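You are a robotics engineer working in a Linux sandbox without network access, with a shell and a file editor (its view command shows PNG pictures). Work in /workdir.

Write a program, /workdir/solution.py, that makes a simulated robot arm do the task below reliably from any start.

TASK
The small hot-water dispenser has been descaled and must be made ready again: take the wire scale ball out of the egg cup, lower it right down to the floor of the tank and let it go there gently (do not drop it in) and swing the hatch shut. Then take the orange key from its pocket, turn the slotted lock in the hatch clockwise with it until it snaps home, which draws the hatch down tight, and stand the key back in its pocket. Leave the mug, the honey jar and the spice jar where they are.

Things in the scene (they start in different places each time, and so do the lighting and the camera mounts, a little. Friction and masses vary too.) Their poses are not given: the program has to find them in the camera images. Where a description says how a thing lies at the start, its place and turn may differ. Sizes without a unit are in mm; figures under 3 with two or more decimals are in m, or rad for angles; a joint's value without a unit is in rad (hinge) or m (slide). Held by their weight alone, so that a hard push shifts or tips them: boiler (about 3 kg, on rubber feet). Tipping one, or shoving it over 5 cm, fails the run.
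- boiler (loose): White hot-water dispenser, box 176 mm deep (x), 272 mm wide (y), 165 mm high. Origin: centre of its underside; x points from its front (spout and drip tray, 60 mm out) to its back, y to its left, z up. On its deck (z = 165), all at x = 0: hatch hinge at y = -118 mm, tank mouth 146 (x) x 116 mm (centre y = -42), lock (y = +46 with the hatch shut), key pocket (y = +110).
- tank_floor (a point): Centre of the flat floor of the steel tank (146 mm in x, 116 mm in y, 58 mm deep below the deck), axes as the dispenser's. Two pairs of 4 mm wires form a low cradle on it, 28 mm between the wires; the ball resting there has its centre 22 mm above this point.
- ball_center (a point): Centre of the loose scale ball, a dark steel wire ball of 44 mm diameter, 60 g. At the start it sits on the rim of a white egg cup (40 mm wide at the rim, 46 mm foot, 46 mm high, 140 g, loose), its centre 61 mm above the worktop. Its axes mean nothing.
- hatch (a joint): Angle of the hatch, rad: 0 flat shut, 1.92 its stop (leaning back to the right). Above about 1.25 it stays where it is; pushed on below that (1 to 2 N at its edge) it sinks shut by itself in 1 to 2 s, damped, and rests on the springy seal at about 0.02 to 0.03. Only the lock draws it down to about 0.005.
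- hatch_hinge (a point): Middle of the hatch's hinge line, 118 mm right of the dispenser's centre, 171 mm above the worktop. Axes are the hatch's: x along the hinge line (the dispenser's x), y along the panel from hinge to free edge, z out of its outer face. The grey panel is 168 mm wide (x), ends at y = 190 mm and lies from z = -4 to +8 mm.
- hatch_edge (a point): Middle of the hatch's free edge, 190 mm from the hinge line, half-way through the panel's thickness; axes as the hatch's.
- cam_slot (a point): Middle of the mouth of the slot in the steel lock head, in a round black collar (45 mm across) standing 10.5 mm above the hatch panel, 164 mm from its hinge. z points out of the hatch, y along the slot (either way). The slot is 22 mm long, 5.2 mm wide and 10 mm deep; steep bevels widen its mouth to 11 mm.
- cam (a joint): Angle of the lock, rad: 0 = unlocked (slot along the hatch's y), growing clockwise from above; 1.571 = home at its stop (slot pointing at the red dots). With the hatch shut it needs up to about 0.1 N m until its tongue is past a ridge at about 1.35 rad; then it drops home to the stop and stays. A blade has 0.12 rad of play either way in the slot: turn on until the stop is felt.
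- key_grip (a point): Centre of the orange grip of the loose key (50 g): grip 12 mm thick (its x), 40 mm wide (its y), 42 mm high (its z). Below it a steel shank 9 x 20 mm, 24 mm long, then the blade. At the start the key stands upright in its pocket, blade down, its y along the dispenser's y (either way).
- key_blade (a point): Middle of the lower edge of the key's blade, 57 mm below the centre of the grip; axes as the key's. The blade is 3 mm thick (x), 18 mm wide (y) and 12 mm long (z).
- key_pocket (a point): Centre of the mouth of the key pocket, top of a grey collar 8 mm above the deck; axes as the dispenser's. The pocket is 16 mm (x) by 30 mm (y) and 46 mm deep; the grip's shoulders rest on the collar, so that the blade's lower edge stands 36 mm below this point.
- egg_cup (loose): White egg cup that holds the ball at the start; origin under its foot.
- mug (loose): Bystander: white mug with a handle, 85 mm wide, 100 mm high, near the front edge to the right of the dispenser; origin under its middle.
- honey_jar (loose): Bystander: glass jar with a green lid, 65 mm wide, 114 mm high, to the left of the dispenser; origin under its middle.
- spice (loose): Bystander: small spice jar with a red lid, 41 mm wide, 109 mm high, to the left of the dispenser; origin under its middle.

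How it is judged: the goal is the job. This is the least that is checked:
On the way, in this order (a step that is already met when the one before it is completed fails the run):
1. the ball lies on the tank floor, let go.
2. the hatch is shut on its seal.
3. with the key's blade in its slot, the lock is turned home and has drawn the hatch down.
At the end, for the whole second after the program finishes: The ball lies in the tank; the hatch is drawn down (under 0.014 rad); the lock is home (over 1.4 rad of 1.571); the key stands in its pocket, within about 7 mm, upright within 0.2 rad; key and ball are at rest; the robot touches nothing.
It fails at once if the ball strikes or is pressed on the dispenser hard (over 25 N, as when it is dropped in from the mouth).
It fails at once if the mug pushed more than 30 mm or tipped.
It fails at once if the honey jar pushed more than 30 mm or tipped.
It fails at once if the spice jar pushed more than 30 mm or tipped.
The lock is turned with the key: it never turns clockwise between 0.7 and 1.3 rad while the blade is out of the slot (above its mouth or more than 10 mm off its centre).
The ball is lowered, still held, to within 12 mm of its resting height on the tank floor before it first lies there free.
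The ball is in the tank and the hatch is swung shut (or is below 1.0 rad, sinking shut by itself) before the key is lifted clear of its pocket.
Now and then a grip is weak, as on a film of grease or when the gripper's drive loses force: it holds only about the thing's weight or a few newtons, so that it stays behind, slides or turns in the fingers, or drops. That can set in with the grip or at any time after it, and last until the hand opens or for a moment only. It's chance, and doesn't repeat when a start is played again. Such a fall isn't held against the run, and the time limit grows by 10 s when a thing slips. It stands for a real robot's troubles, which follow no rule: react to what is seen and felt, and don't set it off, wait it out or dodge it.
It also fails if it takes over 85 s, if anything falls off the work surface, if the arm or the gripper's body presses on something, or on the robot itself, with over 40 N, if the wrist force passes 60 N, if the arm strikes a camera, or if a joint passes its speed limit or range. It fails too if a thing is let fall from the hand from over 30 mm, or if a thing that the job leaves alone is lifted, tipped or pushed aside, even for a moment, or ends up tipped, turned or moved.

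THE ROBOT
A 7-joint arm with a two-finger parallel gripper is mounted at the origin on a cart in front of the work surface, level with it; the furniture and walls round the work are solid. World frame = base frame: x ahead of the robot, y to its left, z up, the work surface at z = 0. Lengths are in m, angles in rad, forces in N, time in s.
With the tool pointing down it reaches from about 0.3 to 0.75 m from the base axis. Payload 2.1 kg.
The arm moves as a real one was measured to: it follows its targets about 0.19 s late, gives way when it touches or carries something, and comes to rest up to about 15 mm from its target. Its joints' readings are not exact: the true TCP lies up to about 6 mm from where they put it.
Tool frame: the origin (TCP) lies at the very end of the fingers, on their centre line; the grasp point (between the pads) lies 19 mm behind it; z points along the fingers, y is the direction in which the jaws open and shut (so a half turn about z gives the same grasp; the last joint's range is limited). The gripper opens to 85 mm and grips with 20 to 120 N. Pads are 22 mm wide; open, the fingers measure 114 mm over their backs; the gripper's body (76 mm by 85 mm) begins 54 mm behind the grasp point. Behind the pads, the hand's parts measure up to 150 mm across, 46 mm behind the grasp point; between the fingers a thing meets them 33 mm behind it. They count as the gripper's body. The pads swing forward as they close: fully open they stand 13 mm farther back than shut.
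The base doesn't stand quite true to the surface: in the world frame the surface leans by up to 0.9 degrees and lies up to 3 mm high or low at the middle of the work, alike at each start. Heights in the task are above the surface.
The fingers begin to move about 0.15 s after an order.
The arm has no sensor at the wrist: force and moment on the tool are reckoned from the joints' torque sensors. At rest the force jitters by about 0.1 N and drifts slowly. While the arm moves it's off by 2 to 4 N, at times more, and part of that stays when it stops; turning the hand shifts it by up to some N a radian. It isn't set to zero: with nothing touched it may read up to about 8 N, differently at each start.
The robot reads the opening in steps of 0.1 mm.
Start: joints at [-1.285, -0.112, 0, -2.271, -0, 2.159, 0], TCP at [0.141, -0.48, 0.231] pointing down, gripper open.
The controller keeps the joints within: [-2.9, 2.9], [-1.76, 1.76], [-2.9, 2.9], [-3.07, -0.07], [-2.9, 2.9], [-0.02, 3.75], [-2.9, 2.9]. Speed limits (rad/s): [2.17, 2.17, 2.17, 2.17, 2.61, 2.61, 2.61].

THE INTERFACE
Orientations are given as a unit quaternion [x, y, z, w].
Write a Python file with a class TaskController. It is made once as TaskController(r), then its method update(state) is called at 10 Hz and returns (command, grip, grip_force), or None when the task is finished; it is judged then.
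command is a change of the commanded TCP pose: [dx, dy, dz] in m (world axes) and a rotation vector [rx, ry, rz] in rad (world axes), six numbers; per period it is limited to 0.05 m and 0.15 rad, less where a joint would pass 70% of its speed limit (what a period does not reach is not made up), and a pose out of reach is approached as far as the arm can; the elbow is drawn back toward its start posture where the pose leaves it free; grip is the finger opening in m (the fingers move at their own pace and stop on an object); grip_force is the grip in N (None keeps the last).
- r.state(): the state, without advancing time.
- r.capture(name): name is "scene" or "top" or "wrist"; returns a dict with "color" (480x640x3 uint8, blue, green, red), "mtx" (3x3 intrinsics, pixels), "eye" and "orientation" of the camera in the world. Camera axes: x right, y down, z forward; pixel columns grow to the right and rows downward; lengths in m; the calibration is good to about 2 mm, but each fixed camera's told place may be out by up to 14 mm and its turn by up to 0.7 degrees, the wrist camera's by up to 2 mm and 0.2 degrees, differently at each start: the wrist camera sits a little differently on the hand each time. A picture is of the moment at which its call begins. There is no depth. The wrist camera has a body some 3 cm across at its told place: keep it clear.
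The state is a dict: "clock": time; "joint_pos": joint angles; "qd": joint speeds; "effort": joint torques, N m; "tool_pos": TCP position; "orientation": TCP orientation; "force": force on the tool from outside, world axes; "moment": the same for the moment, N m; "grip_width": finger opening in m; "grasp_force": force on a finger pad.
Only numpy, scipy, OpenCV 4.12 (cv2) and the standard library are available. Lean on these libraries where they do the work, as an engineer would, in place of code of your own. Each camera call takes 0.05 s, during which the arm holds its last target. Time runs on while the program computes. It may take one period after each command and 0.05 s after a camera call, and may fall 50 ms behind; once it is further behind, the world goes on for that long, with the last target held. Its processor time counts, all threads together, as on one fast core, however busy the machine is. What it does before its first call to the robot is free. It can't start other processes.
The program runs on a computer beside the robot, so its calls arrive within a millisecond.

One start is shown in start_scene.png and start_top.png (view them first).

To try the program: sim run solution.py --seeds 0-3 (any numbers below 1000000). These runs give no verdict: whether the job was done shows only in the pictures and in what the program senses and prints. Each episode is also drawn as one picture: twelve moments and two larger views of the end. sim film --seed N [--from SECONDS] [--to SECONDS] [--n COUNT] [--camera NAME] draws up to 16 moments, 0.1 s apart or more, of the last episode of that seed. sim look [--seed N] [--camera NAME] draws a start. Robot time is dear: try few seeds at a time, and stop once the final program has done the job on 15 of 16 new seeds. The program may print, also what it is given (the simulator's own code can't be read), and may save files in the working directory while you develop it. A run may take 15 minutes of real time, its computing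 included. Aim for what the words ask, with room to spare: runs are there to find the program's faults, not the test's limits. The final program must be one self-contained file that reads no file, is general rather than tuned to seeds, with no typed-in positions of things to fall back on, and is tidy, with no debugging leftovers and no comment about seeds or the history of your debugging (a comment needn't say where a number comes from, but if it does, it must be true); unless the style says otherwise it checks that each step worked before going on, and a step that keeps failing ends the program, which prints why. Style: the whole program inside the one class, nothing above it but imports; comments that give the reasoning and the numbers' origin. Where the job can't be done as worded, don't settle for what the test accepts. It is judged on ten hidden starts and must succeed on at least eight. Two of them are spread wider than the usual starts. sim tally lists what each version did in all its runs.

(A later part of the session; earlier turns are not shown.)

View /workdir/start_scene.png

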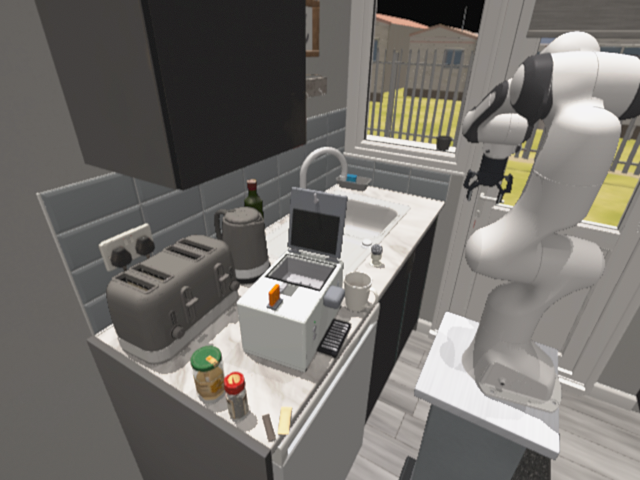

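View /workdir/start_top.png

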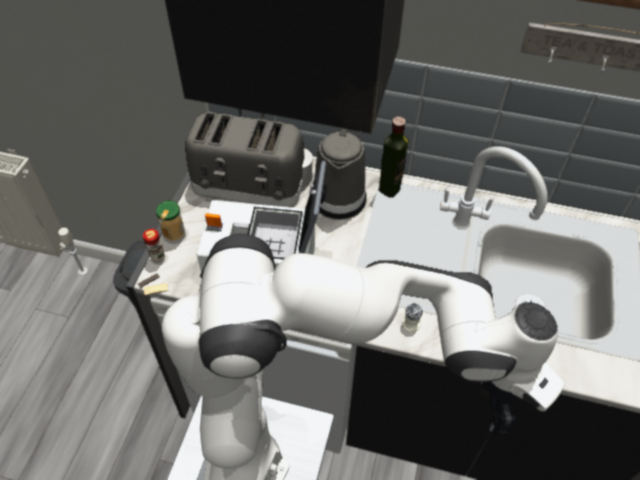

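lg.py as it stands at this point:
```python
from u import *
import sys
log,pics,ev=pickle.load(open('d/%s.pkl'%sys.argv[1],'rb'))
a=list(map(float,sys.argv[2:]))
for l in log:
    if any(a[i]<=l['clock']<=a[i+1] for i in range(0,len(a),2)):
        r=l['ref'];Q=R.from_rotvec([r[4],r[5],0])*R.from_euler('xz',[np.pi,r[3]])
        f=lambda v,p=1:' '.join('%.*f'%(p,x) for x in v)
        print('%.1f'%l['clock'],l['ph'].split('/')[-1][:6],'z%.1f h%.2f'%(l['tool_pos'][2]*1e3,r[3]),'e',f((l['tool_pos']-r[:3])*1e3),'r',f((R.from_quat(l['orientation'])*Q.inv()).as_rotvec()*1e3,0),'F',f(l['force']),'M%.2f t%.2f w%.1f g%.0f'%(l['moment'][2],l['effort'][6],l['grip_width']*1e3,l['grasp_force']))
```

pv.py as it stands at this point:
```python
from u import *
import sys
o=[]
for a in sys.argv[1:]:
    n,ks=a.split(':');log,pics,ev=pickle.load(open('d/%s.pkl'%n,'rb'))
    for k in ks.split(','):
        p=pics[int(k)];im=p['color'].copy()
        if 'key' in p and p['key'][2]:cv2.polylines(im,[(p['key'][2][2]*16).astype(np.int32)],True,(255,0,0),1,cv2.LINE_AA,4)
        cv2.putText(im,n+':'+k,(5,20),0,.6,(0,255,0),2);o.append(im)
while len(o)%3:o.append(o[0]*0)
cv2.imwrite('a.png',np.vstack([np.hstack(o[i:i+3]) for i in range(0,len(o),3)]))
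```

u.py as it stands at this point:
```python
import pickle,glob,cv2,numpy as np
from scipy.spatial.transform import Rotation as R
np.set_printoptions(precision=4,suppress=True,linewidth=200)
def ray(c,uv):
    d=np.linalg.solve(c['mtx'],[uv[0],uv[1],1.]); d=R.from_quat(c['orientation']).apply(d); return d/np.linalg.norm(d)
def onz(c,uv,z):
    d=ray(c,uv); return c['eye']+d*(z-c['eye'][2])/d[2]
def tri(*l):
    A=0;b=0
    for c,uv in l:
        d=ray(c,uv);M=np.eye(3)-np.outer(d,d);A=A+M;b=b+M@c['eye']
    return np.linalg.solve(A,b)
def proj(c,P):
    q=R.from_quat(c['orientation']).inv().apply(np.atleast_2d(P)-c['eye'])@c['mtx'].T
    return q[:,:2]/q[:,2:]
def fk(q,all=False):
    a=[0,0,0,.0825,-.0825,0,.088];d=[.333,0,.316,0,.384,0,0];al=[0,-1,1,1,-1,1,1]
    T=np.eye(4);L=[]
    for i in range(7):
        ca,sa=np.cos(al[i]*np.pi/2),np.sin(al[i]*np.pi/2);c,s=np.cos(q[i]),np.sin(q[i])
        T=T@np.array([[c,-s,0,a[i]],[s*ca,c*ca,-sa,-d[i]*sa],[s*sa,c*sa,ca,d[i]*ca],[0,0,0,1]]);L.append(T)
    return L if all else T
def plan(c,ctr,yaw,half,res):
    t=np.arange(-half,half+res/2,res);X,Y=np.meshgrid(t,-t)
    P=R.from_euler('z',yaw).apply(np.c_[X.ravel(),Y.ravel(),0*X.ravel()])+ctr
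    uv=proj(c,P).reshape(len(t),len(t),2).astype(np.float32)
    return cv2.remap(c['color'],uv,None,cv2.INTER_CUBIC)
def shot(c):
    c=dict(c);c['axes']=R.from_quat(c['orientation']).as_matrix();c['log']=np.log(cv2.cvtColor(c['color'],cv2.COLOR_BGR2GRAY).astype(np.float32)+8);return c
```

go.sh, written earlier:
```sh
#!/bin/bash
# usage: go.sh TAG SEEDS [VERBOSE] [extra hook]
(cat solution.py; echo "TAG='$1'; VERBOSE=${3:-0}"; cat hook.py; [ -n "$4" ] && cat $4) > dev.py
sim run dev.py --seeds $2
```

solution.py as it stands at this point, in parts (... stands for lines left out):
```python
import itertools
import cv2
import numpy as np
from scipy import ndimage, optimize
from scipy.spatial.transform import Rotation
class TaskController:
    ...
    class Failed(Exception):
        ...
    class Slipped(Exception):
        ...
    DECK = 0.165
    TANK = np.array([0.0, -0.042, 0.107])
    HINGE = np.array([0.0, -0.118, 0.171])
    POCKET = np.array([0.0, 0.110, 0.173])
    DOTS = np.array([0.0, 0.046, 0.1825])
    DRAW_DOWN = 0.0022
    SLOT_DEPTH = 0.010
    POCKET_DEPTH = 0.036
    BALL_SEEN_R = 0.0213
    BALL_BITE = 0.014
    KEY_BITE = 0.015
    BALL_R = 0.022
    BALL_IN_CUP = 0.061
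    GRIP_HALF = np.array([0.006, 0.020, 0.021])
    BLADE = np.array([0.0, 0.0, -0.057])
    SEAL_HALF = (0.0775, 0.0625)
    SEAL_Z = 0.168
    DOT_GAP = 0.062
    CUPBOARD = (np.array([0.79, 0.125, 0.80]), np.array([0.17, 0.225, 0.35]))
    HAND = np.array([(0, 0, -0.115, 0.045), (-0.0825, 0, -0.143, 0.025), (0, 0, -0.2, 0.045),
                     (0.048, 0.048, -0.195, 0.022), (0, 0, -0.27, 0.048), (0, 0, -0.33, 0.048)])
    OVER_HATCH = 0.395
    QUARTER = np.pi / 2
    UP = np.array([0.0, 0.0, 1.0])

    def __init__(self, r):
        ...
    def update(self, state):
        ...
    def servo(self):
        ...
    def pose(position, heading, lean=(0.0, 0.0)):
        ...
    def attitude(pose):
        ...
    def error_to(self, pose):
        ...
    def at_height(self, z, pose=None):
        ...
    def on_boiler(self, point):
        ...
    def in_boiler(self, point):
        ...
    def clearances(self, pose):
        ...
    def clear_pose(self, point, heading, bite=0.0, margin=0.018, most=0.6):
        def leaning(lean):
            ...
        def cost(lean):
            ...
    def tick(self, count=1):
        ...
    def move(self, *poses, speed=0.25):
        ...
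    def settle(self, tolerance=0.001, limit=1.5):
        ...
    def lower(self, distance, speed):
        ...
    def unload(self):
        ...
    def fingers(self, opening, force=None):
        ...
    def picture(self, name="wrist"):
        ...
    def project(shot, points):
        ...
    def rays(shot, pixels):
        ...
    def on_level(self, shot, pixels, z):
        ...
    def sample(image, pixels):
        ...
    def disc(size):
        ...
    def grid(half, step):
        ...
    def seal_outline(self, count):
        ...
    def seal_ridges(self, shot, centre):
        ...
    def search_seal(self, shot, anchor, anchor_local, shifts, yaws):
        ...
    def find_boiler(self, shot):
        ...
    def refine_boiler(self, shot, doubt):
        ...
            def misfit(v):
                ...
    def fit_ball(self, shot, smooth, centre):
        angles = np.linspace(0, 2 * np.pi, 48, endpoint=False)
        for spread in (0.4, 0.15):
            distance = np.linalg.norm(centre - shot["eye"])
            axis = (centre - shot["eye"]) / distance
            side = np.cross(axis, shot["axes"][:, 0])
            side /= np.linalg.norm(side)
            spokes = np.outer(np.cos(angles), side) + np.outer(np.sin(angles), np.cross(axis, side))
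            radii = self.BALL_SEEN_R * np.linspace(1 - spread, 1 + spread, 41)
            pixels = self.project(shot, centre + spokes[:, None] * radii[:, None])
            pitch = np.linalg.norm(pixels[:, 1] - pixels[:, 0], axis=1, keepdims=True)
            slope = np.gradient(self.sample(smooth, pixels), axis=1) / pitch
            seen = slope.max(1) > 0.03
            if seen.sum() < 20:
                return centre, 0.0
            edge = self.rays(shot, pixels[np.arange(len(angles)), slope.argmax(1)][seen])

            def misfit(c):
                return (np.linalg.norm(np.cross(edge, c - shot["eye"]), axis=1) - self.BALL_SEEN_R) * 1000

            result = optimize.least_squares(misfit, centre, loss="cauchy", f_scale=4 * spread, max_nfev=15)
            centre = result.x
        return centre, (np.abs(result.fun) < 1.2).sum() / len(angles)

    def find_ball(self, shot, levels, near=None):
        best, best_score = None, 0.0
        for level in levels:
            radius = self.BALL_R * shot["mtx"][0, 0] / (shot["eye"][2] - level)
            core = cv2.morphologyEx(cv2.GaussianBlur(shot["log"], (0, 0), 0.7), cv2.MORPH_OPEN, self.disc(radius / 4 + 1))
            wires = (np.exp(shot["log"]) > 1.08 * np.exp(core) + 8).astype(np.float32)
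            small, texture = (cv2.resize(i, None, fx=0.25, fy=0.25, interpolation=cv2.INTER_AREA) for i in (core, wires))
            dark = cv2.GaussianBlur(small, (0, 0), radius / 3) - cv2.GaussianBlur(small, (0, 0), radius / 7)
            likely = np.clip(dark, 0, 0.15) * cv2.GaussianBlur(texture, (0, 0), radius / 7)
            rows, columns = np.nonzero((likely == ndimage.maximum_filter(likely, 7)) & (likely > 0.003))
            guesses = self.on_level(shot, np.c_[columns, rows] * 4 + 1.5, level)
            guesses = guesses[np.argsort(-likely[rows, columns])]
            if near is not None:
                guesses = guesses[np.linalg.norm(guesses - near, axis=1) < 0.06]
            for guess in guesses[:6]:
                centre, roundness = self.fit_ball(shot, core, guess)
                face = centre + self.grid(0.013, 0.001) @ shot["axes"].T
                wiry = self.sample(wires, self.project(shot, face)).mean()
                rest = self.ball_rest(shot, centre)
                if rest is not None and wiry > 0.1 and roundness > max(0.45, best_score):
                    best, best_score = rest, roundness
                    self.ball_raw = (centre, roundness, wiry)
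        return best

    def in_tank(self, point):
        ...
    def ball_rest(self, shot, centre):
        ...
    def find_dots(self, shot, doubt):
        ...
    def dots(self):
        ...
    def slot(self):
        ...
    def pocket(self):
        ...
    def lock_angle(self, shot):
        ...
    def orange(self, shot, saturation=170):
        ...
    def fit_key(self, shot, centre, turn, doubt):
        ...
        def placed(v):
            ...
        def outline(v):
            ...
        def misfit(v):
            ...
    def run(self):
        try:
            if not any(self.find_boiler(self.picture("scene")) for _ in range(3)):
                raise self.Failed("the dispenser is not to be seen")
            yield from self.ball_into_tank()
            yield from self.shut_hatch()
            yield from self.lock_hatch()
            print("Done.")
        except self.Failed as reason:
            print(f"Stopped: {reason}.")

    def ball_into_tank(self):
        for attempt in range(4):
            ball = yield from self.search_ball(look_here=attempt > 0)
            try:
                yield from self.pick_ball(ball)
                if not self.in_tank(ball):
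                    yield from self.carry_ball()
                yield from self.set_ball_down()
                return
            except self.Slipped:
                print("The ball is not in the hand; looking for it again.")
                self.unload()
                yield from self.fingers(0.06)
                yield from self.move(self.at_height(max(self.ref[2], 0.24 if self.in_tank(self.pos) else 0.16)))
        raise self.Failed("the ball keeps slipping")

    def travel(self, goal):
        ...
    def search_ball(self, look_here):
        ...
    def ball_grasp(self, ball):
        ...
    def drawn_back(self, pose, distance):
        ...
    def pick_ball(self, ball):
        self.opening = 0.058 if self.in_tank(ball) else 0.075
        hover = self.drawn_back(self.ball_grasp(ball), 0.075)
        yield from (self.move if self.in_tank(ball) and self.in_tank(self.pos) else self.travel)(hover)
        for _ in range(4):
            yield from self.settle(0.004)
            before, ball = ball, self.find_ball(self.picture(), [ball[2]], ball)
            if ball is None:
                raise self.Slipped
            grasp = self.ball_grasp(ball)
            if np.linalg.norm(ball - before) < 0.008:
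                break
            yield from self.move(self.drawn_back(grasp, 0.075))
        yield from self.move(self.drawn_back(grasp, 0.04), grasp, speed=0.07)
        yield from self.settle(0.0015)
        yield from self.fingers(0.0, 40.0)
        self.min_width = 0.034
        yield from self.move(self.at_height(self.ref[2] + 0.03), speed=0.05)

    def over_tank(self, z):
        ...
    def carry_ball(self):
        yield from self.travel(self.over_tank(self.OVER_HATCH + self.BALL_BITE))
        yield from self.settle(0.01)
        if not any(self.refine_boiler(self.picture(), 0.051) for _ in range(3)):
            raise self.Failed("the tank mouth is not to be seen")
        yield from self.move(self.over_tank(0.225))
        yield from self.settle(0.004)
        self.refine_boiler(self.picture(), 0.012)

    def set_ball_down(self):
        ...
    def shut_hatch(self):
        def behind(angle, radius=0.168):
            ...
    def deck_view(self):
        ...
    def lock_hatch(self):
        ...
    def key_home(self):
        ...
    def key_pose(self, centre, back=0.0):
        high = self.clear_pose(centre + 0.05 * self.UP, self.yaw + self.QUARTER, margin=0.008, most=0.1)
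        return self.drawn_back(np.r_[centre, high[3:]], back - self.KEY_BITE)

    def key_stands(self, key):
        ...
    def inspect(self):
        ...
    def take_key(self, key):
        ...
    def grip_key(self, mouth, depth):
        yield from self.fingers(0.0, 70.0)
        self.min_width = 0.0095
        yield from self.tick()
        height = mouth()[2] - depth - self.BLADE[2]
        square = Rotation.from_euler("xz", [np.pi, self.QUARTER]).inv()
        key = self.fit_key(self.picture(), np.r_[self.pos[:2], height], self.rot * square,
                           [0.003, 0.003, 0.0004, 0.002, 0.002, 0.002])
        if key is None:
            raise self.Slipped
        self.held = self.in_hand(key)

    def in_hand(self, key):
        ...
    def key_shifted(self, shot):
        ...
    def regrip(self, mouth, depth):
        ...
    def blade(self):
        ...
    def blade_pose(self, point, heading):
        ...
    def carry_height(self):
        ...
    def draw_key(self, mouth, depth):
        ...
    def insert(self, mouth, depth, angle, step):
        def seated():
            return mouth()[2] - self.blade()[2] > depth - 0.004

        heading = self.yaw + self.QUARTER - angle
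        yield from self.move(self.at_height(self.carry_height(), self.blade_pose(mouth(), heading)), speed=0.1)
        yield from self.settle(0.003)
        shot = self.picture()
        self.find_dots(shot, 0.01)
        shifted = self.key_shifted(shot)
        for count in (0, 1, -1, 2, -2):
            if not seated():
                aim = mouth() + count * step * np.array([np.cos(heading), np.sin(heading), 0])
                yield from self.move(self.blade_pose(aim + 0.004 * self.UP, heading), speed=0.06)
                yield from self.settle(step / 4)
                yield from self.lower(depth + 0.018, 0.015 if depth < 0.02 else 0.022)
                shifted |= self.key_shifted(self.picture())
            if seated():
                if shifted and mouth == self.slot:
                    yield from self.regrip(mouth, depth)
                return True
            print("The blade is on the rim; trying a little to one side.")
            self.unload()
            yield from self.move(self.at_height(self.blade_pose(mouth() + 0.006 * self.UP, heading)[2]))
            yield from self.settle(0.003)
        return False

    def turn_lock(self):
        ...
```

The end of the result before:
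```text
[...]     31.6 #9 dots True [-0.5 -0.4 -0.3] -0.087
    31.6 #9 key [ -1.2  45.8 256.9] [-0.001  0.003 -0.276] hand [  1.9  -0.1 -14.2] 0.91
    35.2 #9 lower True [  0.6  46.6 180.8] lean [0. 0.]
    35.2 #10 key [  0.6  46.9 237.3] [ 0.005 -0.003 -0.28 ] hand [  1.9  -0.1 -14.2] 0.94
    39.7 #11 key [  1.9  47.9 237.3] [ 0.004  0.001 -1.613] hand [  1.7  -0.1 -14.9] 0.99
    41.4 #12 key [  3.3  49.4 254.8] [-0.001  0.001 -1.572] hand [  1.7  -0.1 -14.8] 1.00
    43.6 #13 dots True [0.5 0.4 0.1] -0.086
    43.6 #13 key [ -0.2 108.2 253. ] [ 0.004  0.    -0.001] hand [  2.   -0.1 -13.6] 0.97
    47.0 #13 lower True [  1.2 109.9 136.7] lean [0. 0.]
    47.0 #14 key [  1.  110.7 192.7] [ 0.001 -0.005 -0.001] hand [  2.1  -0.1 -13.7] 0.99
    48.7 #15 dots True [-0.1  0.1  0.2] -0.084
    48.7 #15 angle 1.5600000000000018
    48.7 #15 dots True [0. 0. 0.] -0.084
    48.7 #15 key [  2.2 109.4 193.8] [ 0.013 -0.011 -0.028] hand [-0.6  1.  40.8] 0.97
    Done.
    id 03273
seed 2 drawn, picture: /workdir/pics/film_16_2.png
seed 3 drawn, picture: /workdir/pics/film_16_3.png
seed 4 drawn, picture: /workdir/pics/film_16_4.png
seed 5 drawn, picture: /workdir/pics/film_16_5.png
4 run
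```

```bash
cd /workdir; python3 lg.py b_01568 31 34.7 36.8 41; echo;  python3 lg.py b_03273 37.7 39.8; python3 lg.py b_40747 43 45.4;  python3 pv.py b_01568:1,2,3 b_40747:2,7,17
```

View /workdir/a.png

View /workdir/pics/film_16_4.png

```text
31.0 move z244.7 h1.17 e -1.9 -0.5 2.9 r -1 4 -2 F -1.6 -0.3 -3.2 M-0.09 t0.23 w11.1 g69
31.1 move z244.7 h1.17 e -1.9 0.2 5.1 r -1 3 -1 F -1.5 -0.1 -3.5 M-0.08 t0.24 w11.1 g69
31.2 move z244.5 h1.17 e -1.7 0.3 4.9 r -0 2 -1 F -1.6 -0.2 -3.6 M-0.07 t0.21 w11.1 g69
31.4 settle z243.5 h1.17 e -1.7 0.3 3.8 r 0 0 -1 F -0.9 -0.1 -3.5 M-0.03 t0.25 w11.1 g69
31.4 settle z242.2 h1.17 e -2.0 0.2 2.6 r 1 0 -1 F -0.9 0.9 -3.4 M0.03 t0.31 w11.1 g69
31.6 settle z241.5 h1.17 e -2.3 0.0 1.9 r 0 0 -1 F -0.8 1.0 -4.0 M0.04 t0.30 w11.1 g69
31.6 settle z241.3 h1.17 e -2.2 -0.2 1.6 r 1 0 -1 F -0.7 1.1 -3.5 M0.05 t0.28 w11.1 g69
31.8 settle z241.3 h1.17 e -2.0 -0.3 1.6 r 1 -0 -2 F -0.8 1.1 -3.4 M0.06 t0.28 w11.1 g69
31.9 settle z241.1 h1.17 e -1.7 -0.4 1.5 r 1 -1 -2 F -0.9 1.6 -3.7 M0.06 t0.28 w11.1 g69
31.9 settle z240.7 h1.17 e -1.5 -0.4 1.1 r 1 -1 -2 F -1.5 1.5 -3.5 M0.04 t0.24 w11.1 g69
32.0 settle z240.2 h1.17 e -1.4 -0.3 0.6 r 1 -1 -2 F -1.5 1.5 -3.6 M0.04 t0.23 w11.1 g69
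32.1 settle z239.6 h1.17 e -1.4 -0.2 0.0 r 0 -0 -2 F -1.3 1.5 -4.0 M0.05 t0.22 w11.1 g69
32.2 settle z239.3 h1.17 e -1.3 -0.1 -0.3 r 0 0 -2 F -1.5 1.5 -3.8 M0.05 t0.20 w11.1 g69
32.4 settle z239.1 h1.17 e -1.3 -0.2 -0.5 r 0 0 -2 F -1.4 1.5 -3.9 M0.05 t0.19 w11.1 g69
32.5 settle z239.1 h1.17 e -1.2 -0.2 -0.5 r 0 -0 -2 F -1.7 1.4 -3.7 M0.03 t0.15 w11.1 g69
32.5 settle z239.1 h1.17 e -1.2 -0.3 -0.5 r 0 -0 -2 F -1.9 1.5 -3.7 M0.02 t0.12 w11.1 g69
32.6 settle z239.1 h1.17 e -1.2 -0.3 -0.5 r 0 -0 -2 F -2.0 1.3 -3.7 M0.01 t0.11 w11.1 g69
32.8 settle z239.2 h1.17 e -1.1 -0.3 -0.5 r 0 -0 -2 F -1.8 1.2 -3.7 M0.01 t0.10 w11.1 g69
32.9 lower z239.2 h1.17 e -1.2 -0.2 1.0 r 0 -0 -2 F -1.8 1.4 -3.7 M0.02 t0.08 w11.1 g69
33.0 lower z239.1 h1.17 e -1.2 -0.2 2.5 r 0 -0 -2 F -1.9 1.3 -3.6 M0.03 t0.07 w11.1 g69
33.0 lower z238.9 h1.17 e -0.9 -0.1 3.8 r 1 -1 -2 F -2.0 1.3 -3.0 M0.01 t0.05 w11.1 g69
33.1 lower z238.1 h1.17 e -0.5 0.0 4.5 r 1 -1 -2 F -2.5 0.8 -3.5 M-0.03 t-0.01 w11.1 g69
33.2 lower z236.8 h1.17 e -0.1 0.1 4.7 r 0 -1 -2 F -2.8 0.2 -3.2 M-0.09 t-0.07 w11.1 g69
33.4 lower z235.2 h1.17 e 0.3 0.2 4.6 r 0 -0 -2 F -2.5 0.7 -2.8 M-0.05 t-0.07 w11.1 g69
33.5 lower z233.7 h1.17 e 0.7 0.3 4.6 r -0 0 -2 F -2.5 0.6 -3.6 M-0.06 t-0.09 w11.1 g69
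33.5 lower z232.4 h1.17 e 1.1 0.5 4.8 r -1 1 -2 F -3.0 1.2 -3.4 M-0.04 t-0.07 w11.1 g69
33.6 lower z231.2 h1.17 e 1.6 0.6 5.1 r -1 1 -2 F -2.8 0.6 -2.8 M-0.07 t-0.12 w11.1 g69
33.8 lower z230.0 h1.17 e 1.6 0.8 5.4 r -1 1 -2 F -2.5 0.4 -2.5 M-0.06 t-0.13 w11.1 g69
33.9 lower z228.7 h1.17 e 1.6 0.9 5.5 r -1 1 -2 F -2.5 0.5 -2.6 M-0.06 t-0.13 w11.1 g69
34.0 lower z227.2 h1.17 e 1.4 0.7 5.5 r -1 0 -2 F -1.9 -0.5 -2.1 M-0.10 t-0.19 w11.1 g69
34.0 lower z226.4 h1.17 e 1.4 0.7 6.3 r -0 -1 -2 F -1.8 -0.2 -1.3 M-0.06 t-0.15 w11.1 g69
34.1 lower z226.1 h1.17 e 1.4 0.7 7.5 r -0 -1 -2 F -1.9 -0.2 -1.0 M-0.06 t-0.17 w11.1 g69
34.2 lower z225.6 h1.17 e 1.3 0.8 8.5 r 0 -2 -2 F -1.9 -0.3 -0.5 M-0.07 t-0.19 w11.1 g69
34.4 lower z225.2 h1.17 e 1.3 0.8 9.5 r 0 -3 -2 F -1.9 -0.1 0.2 M-0.05 t-0.18 w11.1 g69
34.5 lower z224.7 h1.17 e 1.3 0.8 6.1 r 1 -3 -2 F -1.7 -0.1 0.8 M-0.04 t-0.19 w11.1 g69
34.5 lower z224.4 h1.17 e 1.2 0.8 5.7 r 1 -4 -2 F -1.7 -0.0 1.1 M-0.04 t-0.20 w11.1 g69
34.6 turn_l z224.3 h1.11 e 1.2 0.8 5.7 r 1 -4 58 F -1.8 0.0 0.8 M-0.05 t-0.22 w11.1 g69
36.8 turn_l z224.3 h-0.12 e 1.6 -0.1 5.7 r 1 -4 164 F 0.6 1.3 0.4 M0.05 t0.43 w11.1 g69
36.9 turn_l z224.3 h-0.14 e 1.6 -0.2 5.7 r 1 -4 130 F 0.3 0.8 -0.3 M0.03 t0.31 w11.1 g69
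37.0 turn_l z224.3 h-0.17 e 1.7 -0.3 5.7 r 1 -4 110 F 0.3 0.9 0.2 M0.04 t0.35 w11.1 g69
37.1 turn_l z224.3 h-0.19 e 1.7 -0.4 5.7 r 1 -4 101 F 0.0 1.5 0.2 M0.02 t0.36 w11.1 g69
37.2 turn_l z224.3 h-0.22 e 1.7 -0.4 5.7 r 1 -4 98 F 0.3 1.1 0.5 M0.07 t0.42 w11.1 g69
37.3 turn_l z224.3 h-0.24 e 1.7 -0.5 5.7 r 1 -4 96 F -0.2 2.1 0.9 M0.01 t0.37 w11.1 g69
37.4 turn_l z224.3 h-0.27 e 1.7 -0.5 5.7 r 1 -4 96 F -0.4 2.5 1.2 M0.01 t0.36 w11.1 g69
37.5 turn_l z224.3 h-0.29 e 1.8 -0.6 5.7 r 1 -4 96 F -0.6 1.5 1.1 M0.01 t0.37 w11.1 g69
37.6 turn_l z224.3 h-0.32 e 1.8 -0.6 5.7 r 1 -4 96 F -0.5 0.8 2.3 M0.04 t0.39 w11.1 g69
37.7 turn_l z224.3 h-0.34 e 1.8 -0.7 5.7 r 1 -4 96 F -0.6 0.6 2.2 M0.06 t0.40 w11.1 g69
37.8 turn_l z224.3 h-0.37 e 1.8 -0.7 5.7 r 1 -4 96 F -0.4 0.4 2.2 M0.08 t0.44 w11.1 g69
37.9 turn_l z224.3 h-0.39 e 1.8 -0.8 5.7 r 1 -4 96 F -0.9 0.3 2.8 M0.04 t0.39 w11.1 g69
38.0 turn_l z224.3 h-0.42 e 1.9 -0.8 5.7 r 1 -4 96 F -1.3 0.5 2.1 M0.01 t0.37 w11.1 g69
38.1 turn_l z224.3 h-0.44 e 1.9 -0.9 5.7 r 1 -4 97 F -0.4 -0.3 1.0 M0.15 t0.51 w11.1 g69
38.2 turn_l z224.3 h-0.47 e 1.9 -0.9 5.7 r 1 -4 99 F -0.7 0.2 0.2 M0.16 t0.52 w11.1 g69
38.3 turn_l z224.3 h-0.49 e 1.9 -0.9 5.7 r 1 -3 101 F -0.4 0.0 0.6 M0.26 t0.62 w11.1 g69
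38.4 move z224.3 h-0.44 e 1.9 -0.9 5.7 r 1 -3 22 F -0.9 -0.0 0.8 M0.30 t0.66 w11.1 g69
38.5 move z224.3 h-0.30 e 1.9 -1.0 5.7 r 1 -3 -130 F -0.4 -0.1 0.9 M0.34 t0.48 w11.1 g69
38.6 move z224.3 h-0.19 e 1.9 -0.9 5.7 r 1 -3 -241 F -0.2 -0.4 1.2 M0.27 t-0.45 w11.1 g69
38.7 move z224.3 h-0.16 e 1.9 -0.9 5.6 r 1 -3 -210 F -0.3 0.3 1.3 M0.09 t-0.42 w11.1 g69
38.8 turn_l z224.3 h-0.16 e 1.9 -0.8 5.6 r 1 -3 -123 F 0.2 2.2 1.1 M0.00 t-0.20 w11.1 g69
38.9 turn_l z224.3 h-0.16 e 1.9 -0.8 5.7 r 1 -3 -59 F -0.9 1.7 1.8 M-0.06 t-0.27 w11.1 g69
39.0 turn_l z224.3 h-0.16 e 1.9 -0.8 5.7 r 1 -3 -29 F -0.4 2.0 1.2 M-0.04 t-0.33 w11.1 g69
39.1 move z224.3 h-0.16 e 0.0 0.0 -4.6 r 1 -4 -16 F -0.7 1.7 0.9 M-0.05 t-0.38 w11.1 g69
39.2 move z224.3 h-0.16 e 0.0 0.0 -13.1 r 1 -3 -9 F -0.9 1.6 0.1 M-0.07 t-0.45 w11.1 g69
39.4 move z225.2 h-0.16 e -0.3 -0.3 -15.2 r -1 0 -3 F -0.5 0.5 -4.1 M-0.04 t-0.38 w11.1 g69
39.5 settle z227.8 h-0.16 e -0.4 -1.0 -12.6 r -3 6 1 F -0.4 0.3 -5.1 M-0.03 t-0.35 w11.1 g69
39.5 settle z232.2 h-0.16 e 0.8 -0.8 -8.2 r -4 8 2 F -0.9 -0.4 -5.4 M0.02 t-0.33 w11.1 g69
39.6 settle z234.8 h-0.16 e 1.3 -0.3 -5.6 r -4 9 2 F -0.4 -0.7 -4.9 M-0.00 t-0.28 w11.1 g69
39.8 settle z236.1 h-0.16 e 2.4 0.2 -4.3 r -3 6 2 F -0.5 -0.8 -4.5 M-0.03 t-0.31 w11.1 g69
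39.9 settle z236.6 h-0.16 e 2.8 0.3 -3.8 r -3 5 2 F -1.0 -0.0 -5.2 M-0.08 t-0.34 w11.1 g69
40.0 settle z236.8 h-0.16 e 3.0 0.3 -3.6 r -2 5 2 F -1.1 0.0 -5.3 M-0.08 t-0.32 w11.1 g69
40.0 settle z237.2 h-0.16 e 3.0 0.4 -3.3 r -2 4 2 F -1.4 -0.2 -5.3 M-0.10 t-0.32 w11.1 g69
40.1 settle z238.0 h-0.16 e 3.1 0.5 -2.4 r -2 3 2 F -0.6 -0.7 -5.3 M-0.03 t-0.24 w11.1 g69
40.2 settle z239.1 h-0.16 e 3.2 0.7 -1.3 r -1 1 3 F -0.2 -1.1 -4.5 M-0.00 t-0.18 w11.1 g69
40.4 settle z240.2 h-0.16 e 3.2 0.9 -0.3 r -0 -1 3 F -0.2 -0.6 -4.9 M-0.01 t-0.16 w11.1 g69
40.5 settle z240.9 h-0.16 e 3.0 0.9 0.5 r -0 -1 3 F 0.2 -0.4 -5.1 M0.01 t-0.12 w11.1 g69
40.5 settle z241.3 h-0.16 e 2.8 0.8 0.9 r -0 -0 3 F -0.3 -0.1 -5.2 M-0.01 t-0.15 w11.1 g69
40.6 move z241.4 h-0.15 e 2.5 0.1 0.9 r -0 0 -10 F -0.5 0.1 -5.2 M-0.04 t-0.15 w11.1 g69
40.8 move z241.1 h-0.11 e 2.1 -1.5 0.7 r -1 1 -48 F -0.4 0.4 -5.3 M-0.04 t-0.23 w11.1 g69
40.9 move z240.9 h-0.05 e 1.4 -3.8 0.5 r -1 1 -108 F -0.5 0.5 -5.1 M-0.07 t-0.53 w11.1 g69
41.0 move z240.6 h0.03 e 0.5 -6.4 0.2 r -1 1 -173 F 0.2 0.3 -5.0 M-0.01 t-0.50 w11.1 g69

37.7 turn_l z223.0 h-0.12 e -0.4 2.3 4.6 r 3 -2 77 F 0.7 -4.6 2.3 M0.60 t0.98 w11.2 g69
37.8 turn_l z223.0 h-0.15 e -0.4 2.3 4.6 r 3 -2 75 F 0.6 -4.3 2.5 M0.51 t0.89 w11.2 g69
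37.9 turn_l z223.0 h-0.17 e -0.3 2.3 4.7 r 3 -2 74 F 0.3 -4.7 3.4 M0.56 t0.91 w11.2 g69
38.0 turn_l z223.1 h-0.20 e -0.3 2.4 4.7 r 3 -2 74 F 0.2 -3.7 3.0 M0.40 t0.76 w11.2 g69
38.1 turn_l z223.1 h-0.22 e -0.3 2.4 4.7 r 3 -2 74 F -0.2 -2.9 3.5 M0.37 t0.73 w11.2 g69
38.2 turn_l z223.1 h-0.25 e -0.3 2.4 4.7 r 3 -2 73 F -1.2 -3.0 3.8 M0.54 t0.90 w11.2 g69
38.3 turn_l z223.1 h-0.27 e -0.3 2.4 4.7 r 3 -2 73 F -1.9 -3.8 3.1 M0.72 t1.09 w11.2 g69
38.4 turn_l z223.1 h-0.30 e -0.2 2.5 4.7 r 3 -2 73 F -1.6 -4.3 2.7 M0.62 t0.99 w11.2 g69
38.5 turn_l z223.1 h-0.32 e -0.2 2.5 4.8 r 3 -2 73 F -0.5 -4.7 3.0 M0.48 t0.84 w11.2 g69
38.6 turn_l z223.1 h-0.35 e -0.2 2.6 4.7 r 3 -2 74 F -1.4 -5.3 2.8 M0.69 t1.04 w11.2 g69
38.7 turn_l z223.1 h-0.37 e -0.1 2.6 4.7 r 3 -3 76 F -1.5 -4.5 3.0 M0.70 t1.06 w11.2 g69
38.8 turn_l z223.1 h-0.40 e -0.0 2.7 4.7 r 3 -3 78 F -1.6 -4.8 2.9 M0.77 t1.13 w11.2 g69
38.9 turn_l z223.1 h-0.42 e 0.0 2.7 4.7 r 3 -3 81 F -1.5 -4.9 3.5 M0.78 t1.13 w11.2 g69
39.0 move z223.1 h-0.36 e 0.1 2.8 4.7 r 3 -3 2 F -2.0 -4.9 3.5 M0.90 t1.26 w11.2 g69
39.1 move z223.1 h-0.23 e 0.2 2.8 4.7 r 4 -2 -149 F -1.1 -4.7 3.5 M0.76 t0.89 w11.2 g69
39.2 move z223.1 h-0.12 e 0.1 2.9 4.7 r 4 -2 -263 F -0.8 -5.6 4.3 M0.72 t-0.00 w11.2 g69
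39.3 move z223.1 h-0.09 e 0.1 2.9 4.7 r 3 -1 -237 F -0.5 -6.3 2.7 M0.55 t0.03 w11.2 g69
39.4 turn_l z223.1 h-0.09 e 0.2 2.9 4.7 r 3 -1 -150 F -0.9 -6.2 4.4 M0.55 t0.34 w11.2 g69
39.5 turn_l z223.1 h-0.09 e 0.5 2.9 4.7 r 3 -1 -86 F -0.8 -4.6 3.2 M0.48 t0.27 w11.2 g69
39.6 turn_l z223.1 h-0.09 e 0.6 3.1 4.7 r 3 -1 -55 F -1.6 -5.1 4.0 M0.66 t0.39 w11.2 g69
39.7 move z223.1 h-0.09 e 0.0 0.0 -4.6 r 3 -1 -42 F -1.6 -5.7 3.7 M0.70 t0.37 w11.2 g69
43.0 turn_l z222.7 h-0.12 e -2.0 3.3 7.3 r -3 12 179 F -0.2 1.8 -0.7 M0.16 t0.56 w11.2 g69
43.1 turn_l z222.6 h-0.15 e -2.0 3.5 7.2 r -2 9 145 F 0.2 2.3 -0.7 M0.14 t0.44 w11.2 g69
43.2 turn_l z222.6 h-0.17 e -2.0 3.6 7.2 r -2 8 125 F -1.0 1.9 -1.5 M0.11 t0.47 w11.2 g69
43.3 turn_l z222.6 h-0.20 e -2.0 3.7 7.2 r -2 7 117 F -1.8 2.1 -1.7 M0.07 t0.45 w11.2 g69
43.4 turn_l z222.6 h-0.22 e -2.0 3.8 7.2 r -1 6 113 F -2.0 2.2 -1.0 M0.06 t0.46 w11.2 g69
43.5 turn_l z222.6 h-0.25 e -2.0 3.8 7.2 r -1 6 111 F -1.8 2.2 -0.8 M0.07 t0.47 w11.2 g69
43.6 turn_l z222.6 h-0.27 e -1.9 3.9 7.2 r -1 6 111 F -1.8 2.3 0.5 M0.07 t0.48 w11.2 g69
43.7 turn_l z222.6 h-0.30 e -1.9 3.9 7.2 r -1 6 110 F -2.3 3.0 -0.5 M0.02 t0.43 w11.2 g69
43.8 turn_l z222.7 h-0.32 e -1.9 4.0 7.2 r -0 6 110 F -1.6 2.5 -0.1 M0.08 t0.48 w11.2 g69
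43.9 turn_l z222.7 h-0.35 e -1.9 4.1 7.2 r -0 6 110 F -1.2 2.0 -1.1 M0.12 t0.52 w11.2 g69
44.0 turn_l z222.7 h-0.37 e -1.8 4.1 7.3 r 0 6 110 F -0.6 2.6 -1.3 M0.11 t0.51 w11.2 g69
44.1 turn_l z222.7 h-0.40 e -1.8 4.2 7.3 r 0 6 110 F -0.8 2.8 -1.6 M0.11 t0.49 w11.2 g69
44.2 turn_l z222.7 h-0.42 e -1.8 4.3 7.3 r 0 5 110 F -1.5 2.9 -1.7 M0.09 t0.48 w11.2 g69
44.3 turn_l z222.7 h-0.45 e -1.7 4.5 7.3 r 1 5 111 F -2.5 3.5 -1.1 M0.06 t0.47 w11.2 g69
44.4 turn_l z222.7 h-0.47 e -1.7 4.6 7.3 r 1 5 112 F -2.6 4.1 -0.9 M0.08 t0.50 w11.2 g69
44.5 turn_l z222.7 h-0.50 e -1.6 4.7 7.3 r 1 5 113 F -2.3 3.5 -0.7 M0.18 t0.60 w11.2 g69
44.6 turn_l z222.7 h-0.52 e -1.6 4.8 7.3 r 1 5 116 F -2.1 3.4 1.0 M0.28 t0.69 w11.2 g69
44.7 move z222.7 h-0.47 e -1.5 4.9 7.3 r 2 -2 40 F -1.9 3.4 0.3 M0.35 t0.76 w11.2 g69
44.8 move z222.7 h-0.34 e -1.5 5.0 7.3 r 3 -13 -108 F -1.4 2.9 -0.3 M0.42 t0.61 w11.2 g69
44.9 move z222.7 h-0.21 e -1.5 5.1 7.3 r 5 -23 -231 F -2.0 2.4 -0.1 M0.33 t-0.33 w11.2 g69
45.0 move z222.7 h-0.16 e -1.5 5.1 7.3 r 5 -23 -227 F -3.3 0.8 0.4 M0.10 t-0.39 w11.2 g69
45.1 turn_l z222.6 h-0.16 e -1.5 4.8 7.1 r 4 -15 -139 F -3.8 -0.9 1.3 M0.03 t-0.17 w11.2 g69
45.2 turn_l z222.4 h-0.16 e -1.5 4.4 6.9 r 4 -8 -64 F -7.4 -1.6 3.0 M-0.06 t-0.10 w11.2 g69
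45.3 turn_l z222.3 h-0.16 e -1.4 4.3 6.9 r 5 -5 -25 F -6.6 -2.7 3.3 M-0.01 t-0.14 w11.2 g69
```

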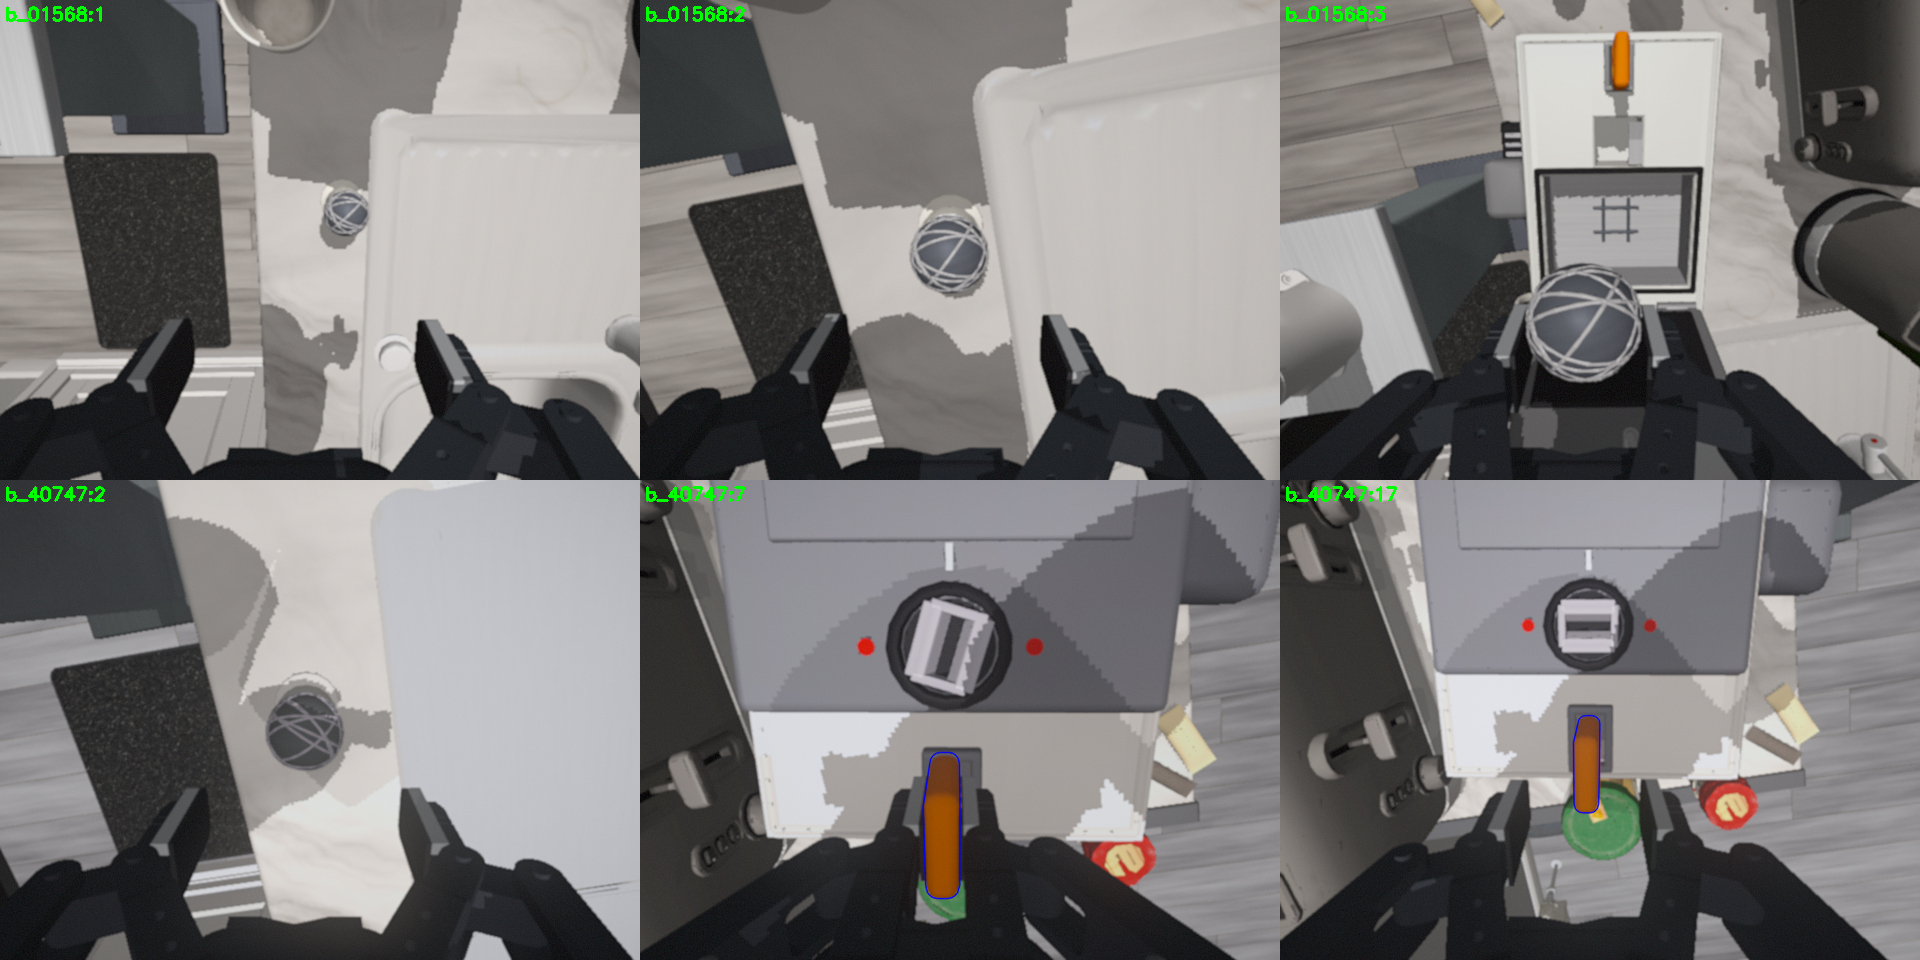

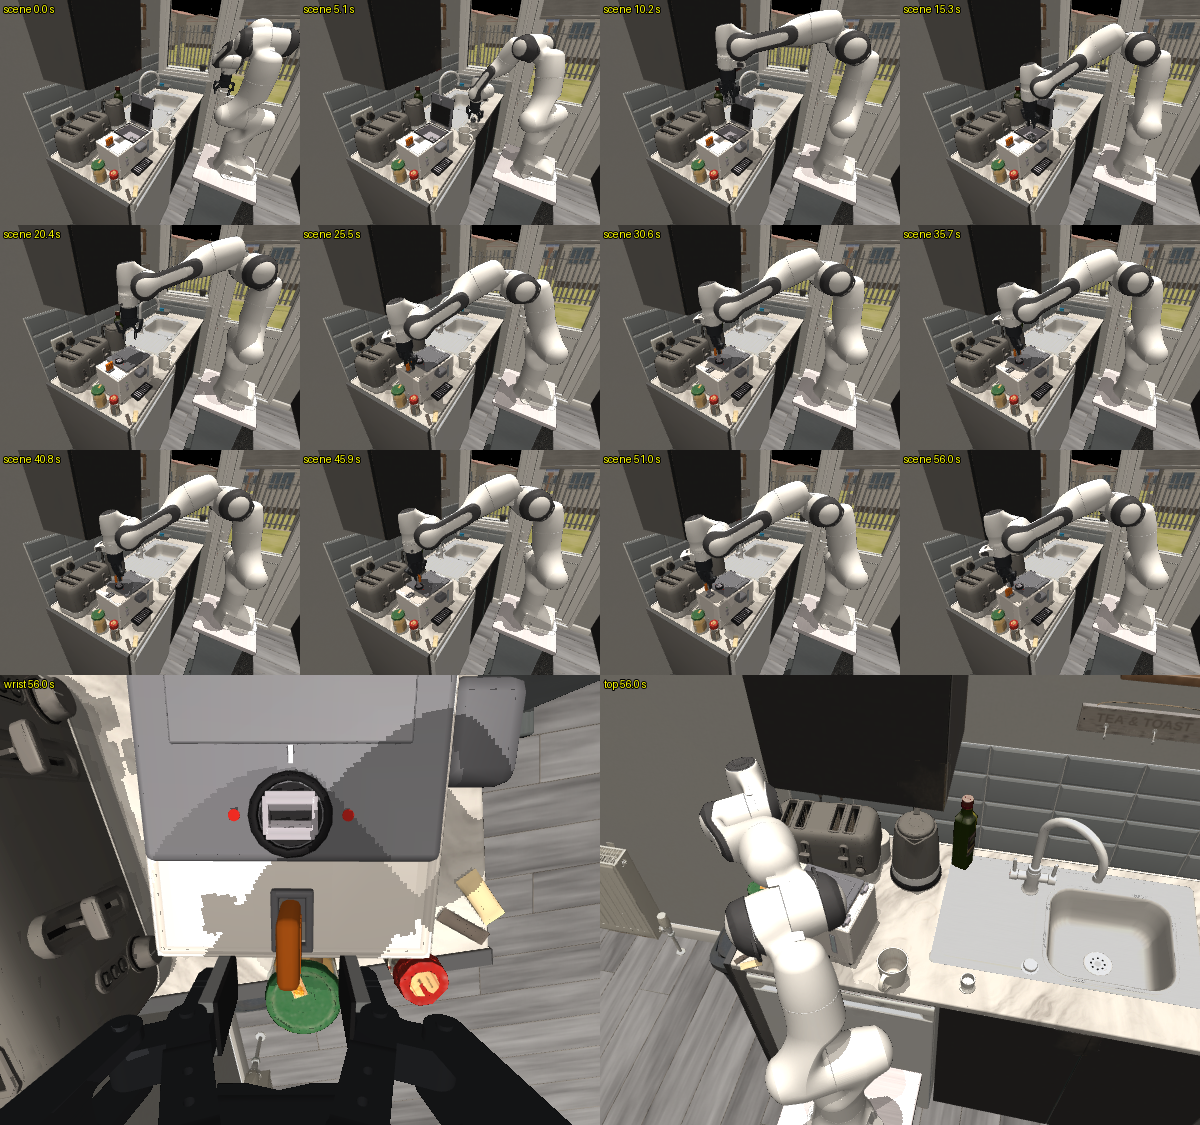

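```bash
cd /workdir; cat > ed.py <<'E'
s=open('solution.py').read()
def rep(a,b):
    global s
    assert a in s,a
    s=s.replace(a,b)
def block(a,b,new):
    global s
    i=s.index(a);j=s.index(b,i) if b else len(s)
    s=s[:i]+new+s[j:]
def save(): open('solution.py','w').write(s)
E
python3 - <<'E'
from ed import *
rep("np.array([0.79, 0.125, 0.80]), np.array([0.17, 0.225, 0.35])","np.array([0.79, 0.30, 0.80]), np.array([0.17, 0.40, 0.35])")
rep("return self.drawn_back(np.r_[centre, high[3:]], back","return self.drawn_back(self.pose(centre, high[3], (0.0, high[5])), back")
rep('''        square = Rotation.from_euler("xz", [np.pi, self.QUARTER]).inv()
        key = self.fit_key(self.picture(), np.r_[self.pos[:2], height], self.rot * square,
''','''        upright = Rotation.align_vectors([self.rot.apply([0, 1, 0]), self.UP], [(1, 0, 0), self.UP], [np.inf, 1])[0]
        key = self.fit_key(self.picture(), np.r_[self.pos[:2], height], upright,
''')
rep('''            if not any(self.find_boiler(self.picture("scene")) for _ in range(3)):
                raise self.Failed("the dispenser is not to be seen")
''','''            yield from self.locate_boiler()
''')
rep('''    def ball_into_tank''','''    def locate_boiler(self):
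        if not any(self.find_boiler(self.picture("scene")) for _ in range(3)):
            raise self.Failed("the dispenser is not to be seen")
        view = self.over_tank(self.OVER_HATCH + 0.025)
        yield from self.move(self.pose([view[0] - 0.08, view[1] - 0.35, view[2]], view[3]), view, speed=0.3)
        for _ in range(3):
            yield from self.settle(0.01)
            if self.refine_boiler(self.picture(), 0.075):
                return
        raise self.Failed("the tank mouth is not to be seen")

    def ball_into_tank''')
block("        yield from self.travel(self.over_tank(self.OVER","        yield from self.settle(0.004)","        yield from self.travel(self.over_tank(0.225))\n")
rep("        for count in (0, 1, -1, 2, -2):\n","        along = np.array([np.cos(heading), np.sin(heading), 0])\n        for count in (0, 1, -1, 2, -2):\n")
rep("count * step * np.array([np.cos(heading), np.sin(heading), 0])","count * step * along")
rep('''            print("The blade is on the rim; trying a little to one side.")
''','''            print("The blade is on the rim; trying a little to one side.")
            if count == 0 and along @ (self.blade() - mouth()) > 0:
                along = -along
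''')
rep("(np.abs(result.fun) < 1.2).sum()","(np.abs(result.fun) < 2).sum()")
rep("roundness > max(0.45","roundness > max(0.55")
save()
E
./go.sh c 6-13; cat > ev.py <<'E'
from u import *
import sys,re
for f in sorted(glob.glob('d/%s*.pkl'%sys.argv[1])):
    print(f)
    for e in pickle.load(open(f,'rb'))[2]:
        if re.search(sys.argv[2],e):print('  ',re.sub(r'np.float\d+|array','',e))
E
python3 ev.py c_ 'ball|lower|angle|False|None'
```

```text
seed 6: ran (57.43 s, 0.13 s of it while the program computed)
  peaks (forces smoothed over 0.04 s; joint_speed as a share of its limit): {'wrist_N': 6.33, 'joint_speed': 0.5}
  printed:
    The key has shifted in the fingers.
    Done.
    id 02139
seed 7: ran (53.63 s, 0.12 s of it while the program computed)
  peaks (forces smoothed over 0.04 s; joint_speed as a share of its limit): {'wrist_N': 5.67, 'joint_speed': 0.5}
  printed:
    Done.
    id 07429
seed 8: ran (55.16 s, 0.11 s of it while the program computed)
  peaks (forces smoothed over 0.04 s; joint_speed as a share of its limit): {'wrist_N': 6.32, 'joint_speed': 0.5}
  printed:
    Done.
    id 04662
seed 9: ran (31.81 s, 0.06 s of it while the program computed)
  peaks (forces smoothed over 0.04 s; joint_speed as a share of its limit): {'wrist_N': 6.04, 'joint_speed': 0.62}
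  printed:
    Stopped: the key is not in its pocket.
    id 08318
seed 10: ran (54.24 s, 0.14 s of it while the program computed)
  peaks (forces smoothed over 0.04 s; joint_speed as a share of its limit): {'wrist_N': 5.95, 'joint_speed': 0.49}
  printed:
    Done.
    id 14876
seed 11: ran (53.63 s, 0.12 s of it while the program computed)
  peaks (forces smoothed over 0.04 s; joint_speed as a share of its limit): {'wrist_N': 7.87, 'joint_speed': 0.5}
  printed:
    Done.
    id 18210
seed 12: ran (57.53 s, 0.12 s of it while the program computed)
  peaks (forces smoothed over 0.04 s; joint_speed as a share of its limit): {'wrist_N': 7.92, 'joint_speed': 0.5}
  printed:
    The key has shifted in the fingers.
    Done.
    id 27045
seed 13: ran (52.83 s, 0.13 s of it while the program computed)
  peaks (forces smoothed over 0.04 s; joint_speed as a share of its limit): {'wrist_N': 14.59, 'joint_speed': 0.5}
  printed:
    Done.
    id 20004
seed 6 drawn, picture: /workdir/pics/film_24_6.png
seed 7 drawn, picture: /workdir/pics/film_24_7.png
seed 8 drawn, picture: /workdir/pics/film_24_8.png
seed 9 drawn, picture: /workdir/pics/film_24_9.png
seed 10 drawn, picture: /workdir/pics/film_24_10.png
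seed 11 drawn, picture: /workdir/pics/film_24_11.png
seed 12 drawn, picture: /workdir/pics/film_24_12.png
seed 13 drawn, picture: /workdir/pics/film_24_13.png
8 run
d/c_02139.pkl
   5.5 #2 ball [ 0.4557 -0.1357  0.061 ] (([ 0.4557, -0.1354,  0.0537]), (0.7708333333333334), (0.34865203))
   7.0 #3 ball [ 0.4553 -0.1306  0.061 ] (([ 0.4555, -0.1308,  0.059 ]), (0.8125), (0.36547282))
   16.2 #4 lower True [  0.2 -41.7 119. ] lean [0. 0.]
   27.6 #6 angle 0.2800000000000007
   35.0 #8 lower False [ -0.1 111.6 140.1] lean [0. 0.]
   43.8 #11 lower True [  0.6  46.4 181.6] lean [0. 0.]
   54.4 #15 lower True [  0.6 110.  137.1] lean [0. 0.]
   56.0 #17 angle 1.5600000000000018
d/c_04662.pkl
   5.5 #2 ball [ 0.4536 -0.1891  0.022 ] (([ 0.4536, -0.1884,  0.0251]), (0.8125), (0.42576128))
   7.0 #3 ball [ 0.4548 -0.1759  0.061 ] (([ 0.455 , -0.1778,  0.0564]), (0.9375), (0.44028986))
   8.2 #4 ball [ 0.4547 -0.1764  0.061 ] (([ 0.4549, -0.1795,  0.0533]), (0.875), (0.4891169))
   17.9 #5 lower True [  0.9 -41.9 118.6] lean [0. 0.]
   29.4 #7 angle 0.1800000000000006
   39.4 #10 lower True [  0.6  46.4 181.4] lean [0. 0.]
   52.0 #14 lower True [  1.3 110.8 136.9] lean [0. 0.]
   53.7 #16 angle 1.5600000000000018
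d/c_07429.pkl
   5.5 #2 ball [ 0.4121 -0.3078  0.061 ] (([ 0.4123, -0.3066,  0.0634]), (0.9583333333333334), (0.3981268))
   7.0 #3 ball [ 0.4115 -0.3026  0.061 ] (([ 0.4115, -0.3023,  0.0618]), (0.9375), (0.39830858))
   17.1 #4 lower True [  0.6 -42.3 118.2] lean [0. 0.]
   28.4 #6 angle 0.1800000000000006
   38.6 #9 lower True [  0.8  46.7 180.4] lean [0. 0.]
   50.5 #13 lower True [  1.1 109.9 137. ] lean [0. 0.]
   52.2 #15 angle 1.5600000000000018
d/c_08318.pkl
   5.5 #2 ball [ 0.4948 -0.1027  0.061 ] (([ 0.495 , -0.1059,  0.0754]), (0.6875), (0.20884791))
   8.4 #3 ball [ 0.4967 -0.0967  0.061 ] (([ 0.4953, -0.0957,  0.0646]), (0.8333333333333334), (0.40828434))
   18.2 #4 lower True [  0.6 -42.1 116.6] lean [ 0. -0.]
   29.5 #6 angle 0.22000000000000064
   29.5 #6 key None None
   29.9 #7 angle 0.22000000000000064
   29.9 #7 key None None
   30.4 #8 angle 0.22000000000000064
   30.4 #8 key None None
d/c_14876.pkl
   5.5 #2 ball [ 0.3904 -0.3366  0.061 ] (([ 0.3902, -0.3373,  0.0598]), (0.9583333333333334), (0.30841592))
   7.0 #3 ball [ 0.3904 -0.3315  0.061 ] (([ 0.3903, -0.3308,  0.063 ]), (1.0), (0.31293303))
   16.4 #4 lower True [  1.  -42.6 121.5] lean [0. 0.]
   27.8 #6 angle 0.20000000000000062
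   38.0 #9 lower True [  0.6  46.4 180.5] lean [0. 0.]
   51.0 #13 lower True [  1.3 110.7 136.8] lean [0. 0.]
   52.8 #15 angle 1.5600000000000018
d/c_18210.pkl
   5.5 #2 ball [ 0.4157 -0.3437  0.061 ] (([ 0.415 , -0.3493,  0.0509]), (0.8958333333333334), (0.33103833))
   7.0 #3 ball [ 0.4138 -0.3382  0.061 ] (([ 0.4134, -0.3396,  0.0572]), (0.8541666666666666), (0.30808914))
   16.1 #4 lower True [ -0.3 -42.  120.3] lean [0. 0.]
   27.4 #6 angle 0.2600000000000007
   37.6 #9 lower True [  1.1  46.4 179.9] lean [0. 0.]
   50.5 #13 lower True [  0.9 110.6 136.8] lean [0. 0.]
   52.2 #15 angle 1.5600000000000018
d/c_20004.pkl
   5.5 #2 ball [ 0.4505 -0.2169  0.061 ] (([ 0.4505, -0.2169,  0.0612]), (0.8541666666666666), (0.24136403))
   6.8 #3 ball [ 0.4515 -0.2136  0.061 ] (([ 0.4512, -0.2158,  0.0553]), (0.9166666666666666), (0.2856445))
   15.8 #4 lower True [  0.4 -43.1 119.7] lean [0. 0.]
   27.2 #6 angle 0.22000000000000064
   37.8 #9 lower True [  0.3  47.  180.6] lean [ 0. -0.]
   49.8 #13 lower True [  1.  109.8 137.1] lean [ 0. -0.]
   51.4 #15 angle 1.5600000000000018
d/c_27045.pkl
   5.4 #2 ball [ 0.4356 -0.1899  0.061 ] (([ 0.4358, -0.1882,  0.068 ]), (0.875), (0.36996314))
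   6.8 #3 ball [ 0.4367 -0.1867  0.061 ] (([ 0.4369, -0.1857,  0.0636]), (0.9166666666666666), (0.43487248))
   16.4 #4 lower True [  0.4 -41.9 117.4] lean [0. 0.]
   27.6 #6 angle 0.2800000000000007
   35.0 #8 lower True [  1.4 109.4 132.8] lean [0. 0.]
   44.0 #11 lower True [  0.4  46.7 179.7] lean [0. 0.]
   54.5 #15 lower True [  1.2 109.9 136.7] lean [0. 0.]
   56.1 #17 angle 1.5200000000000018
```

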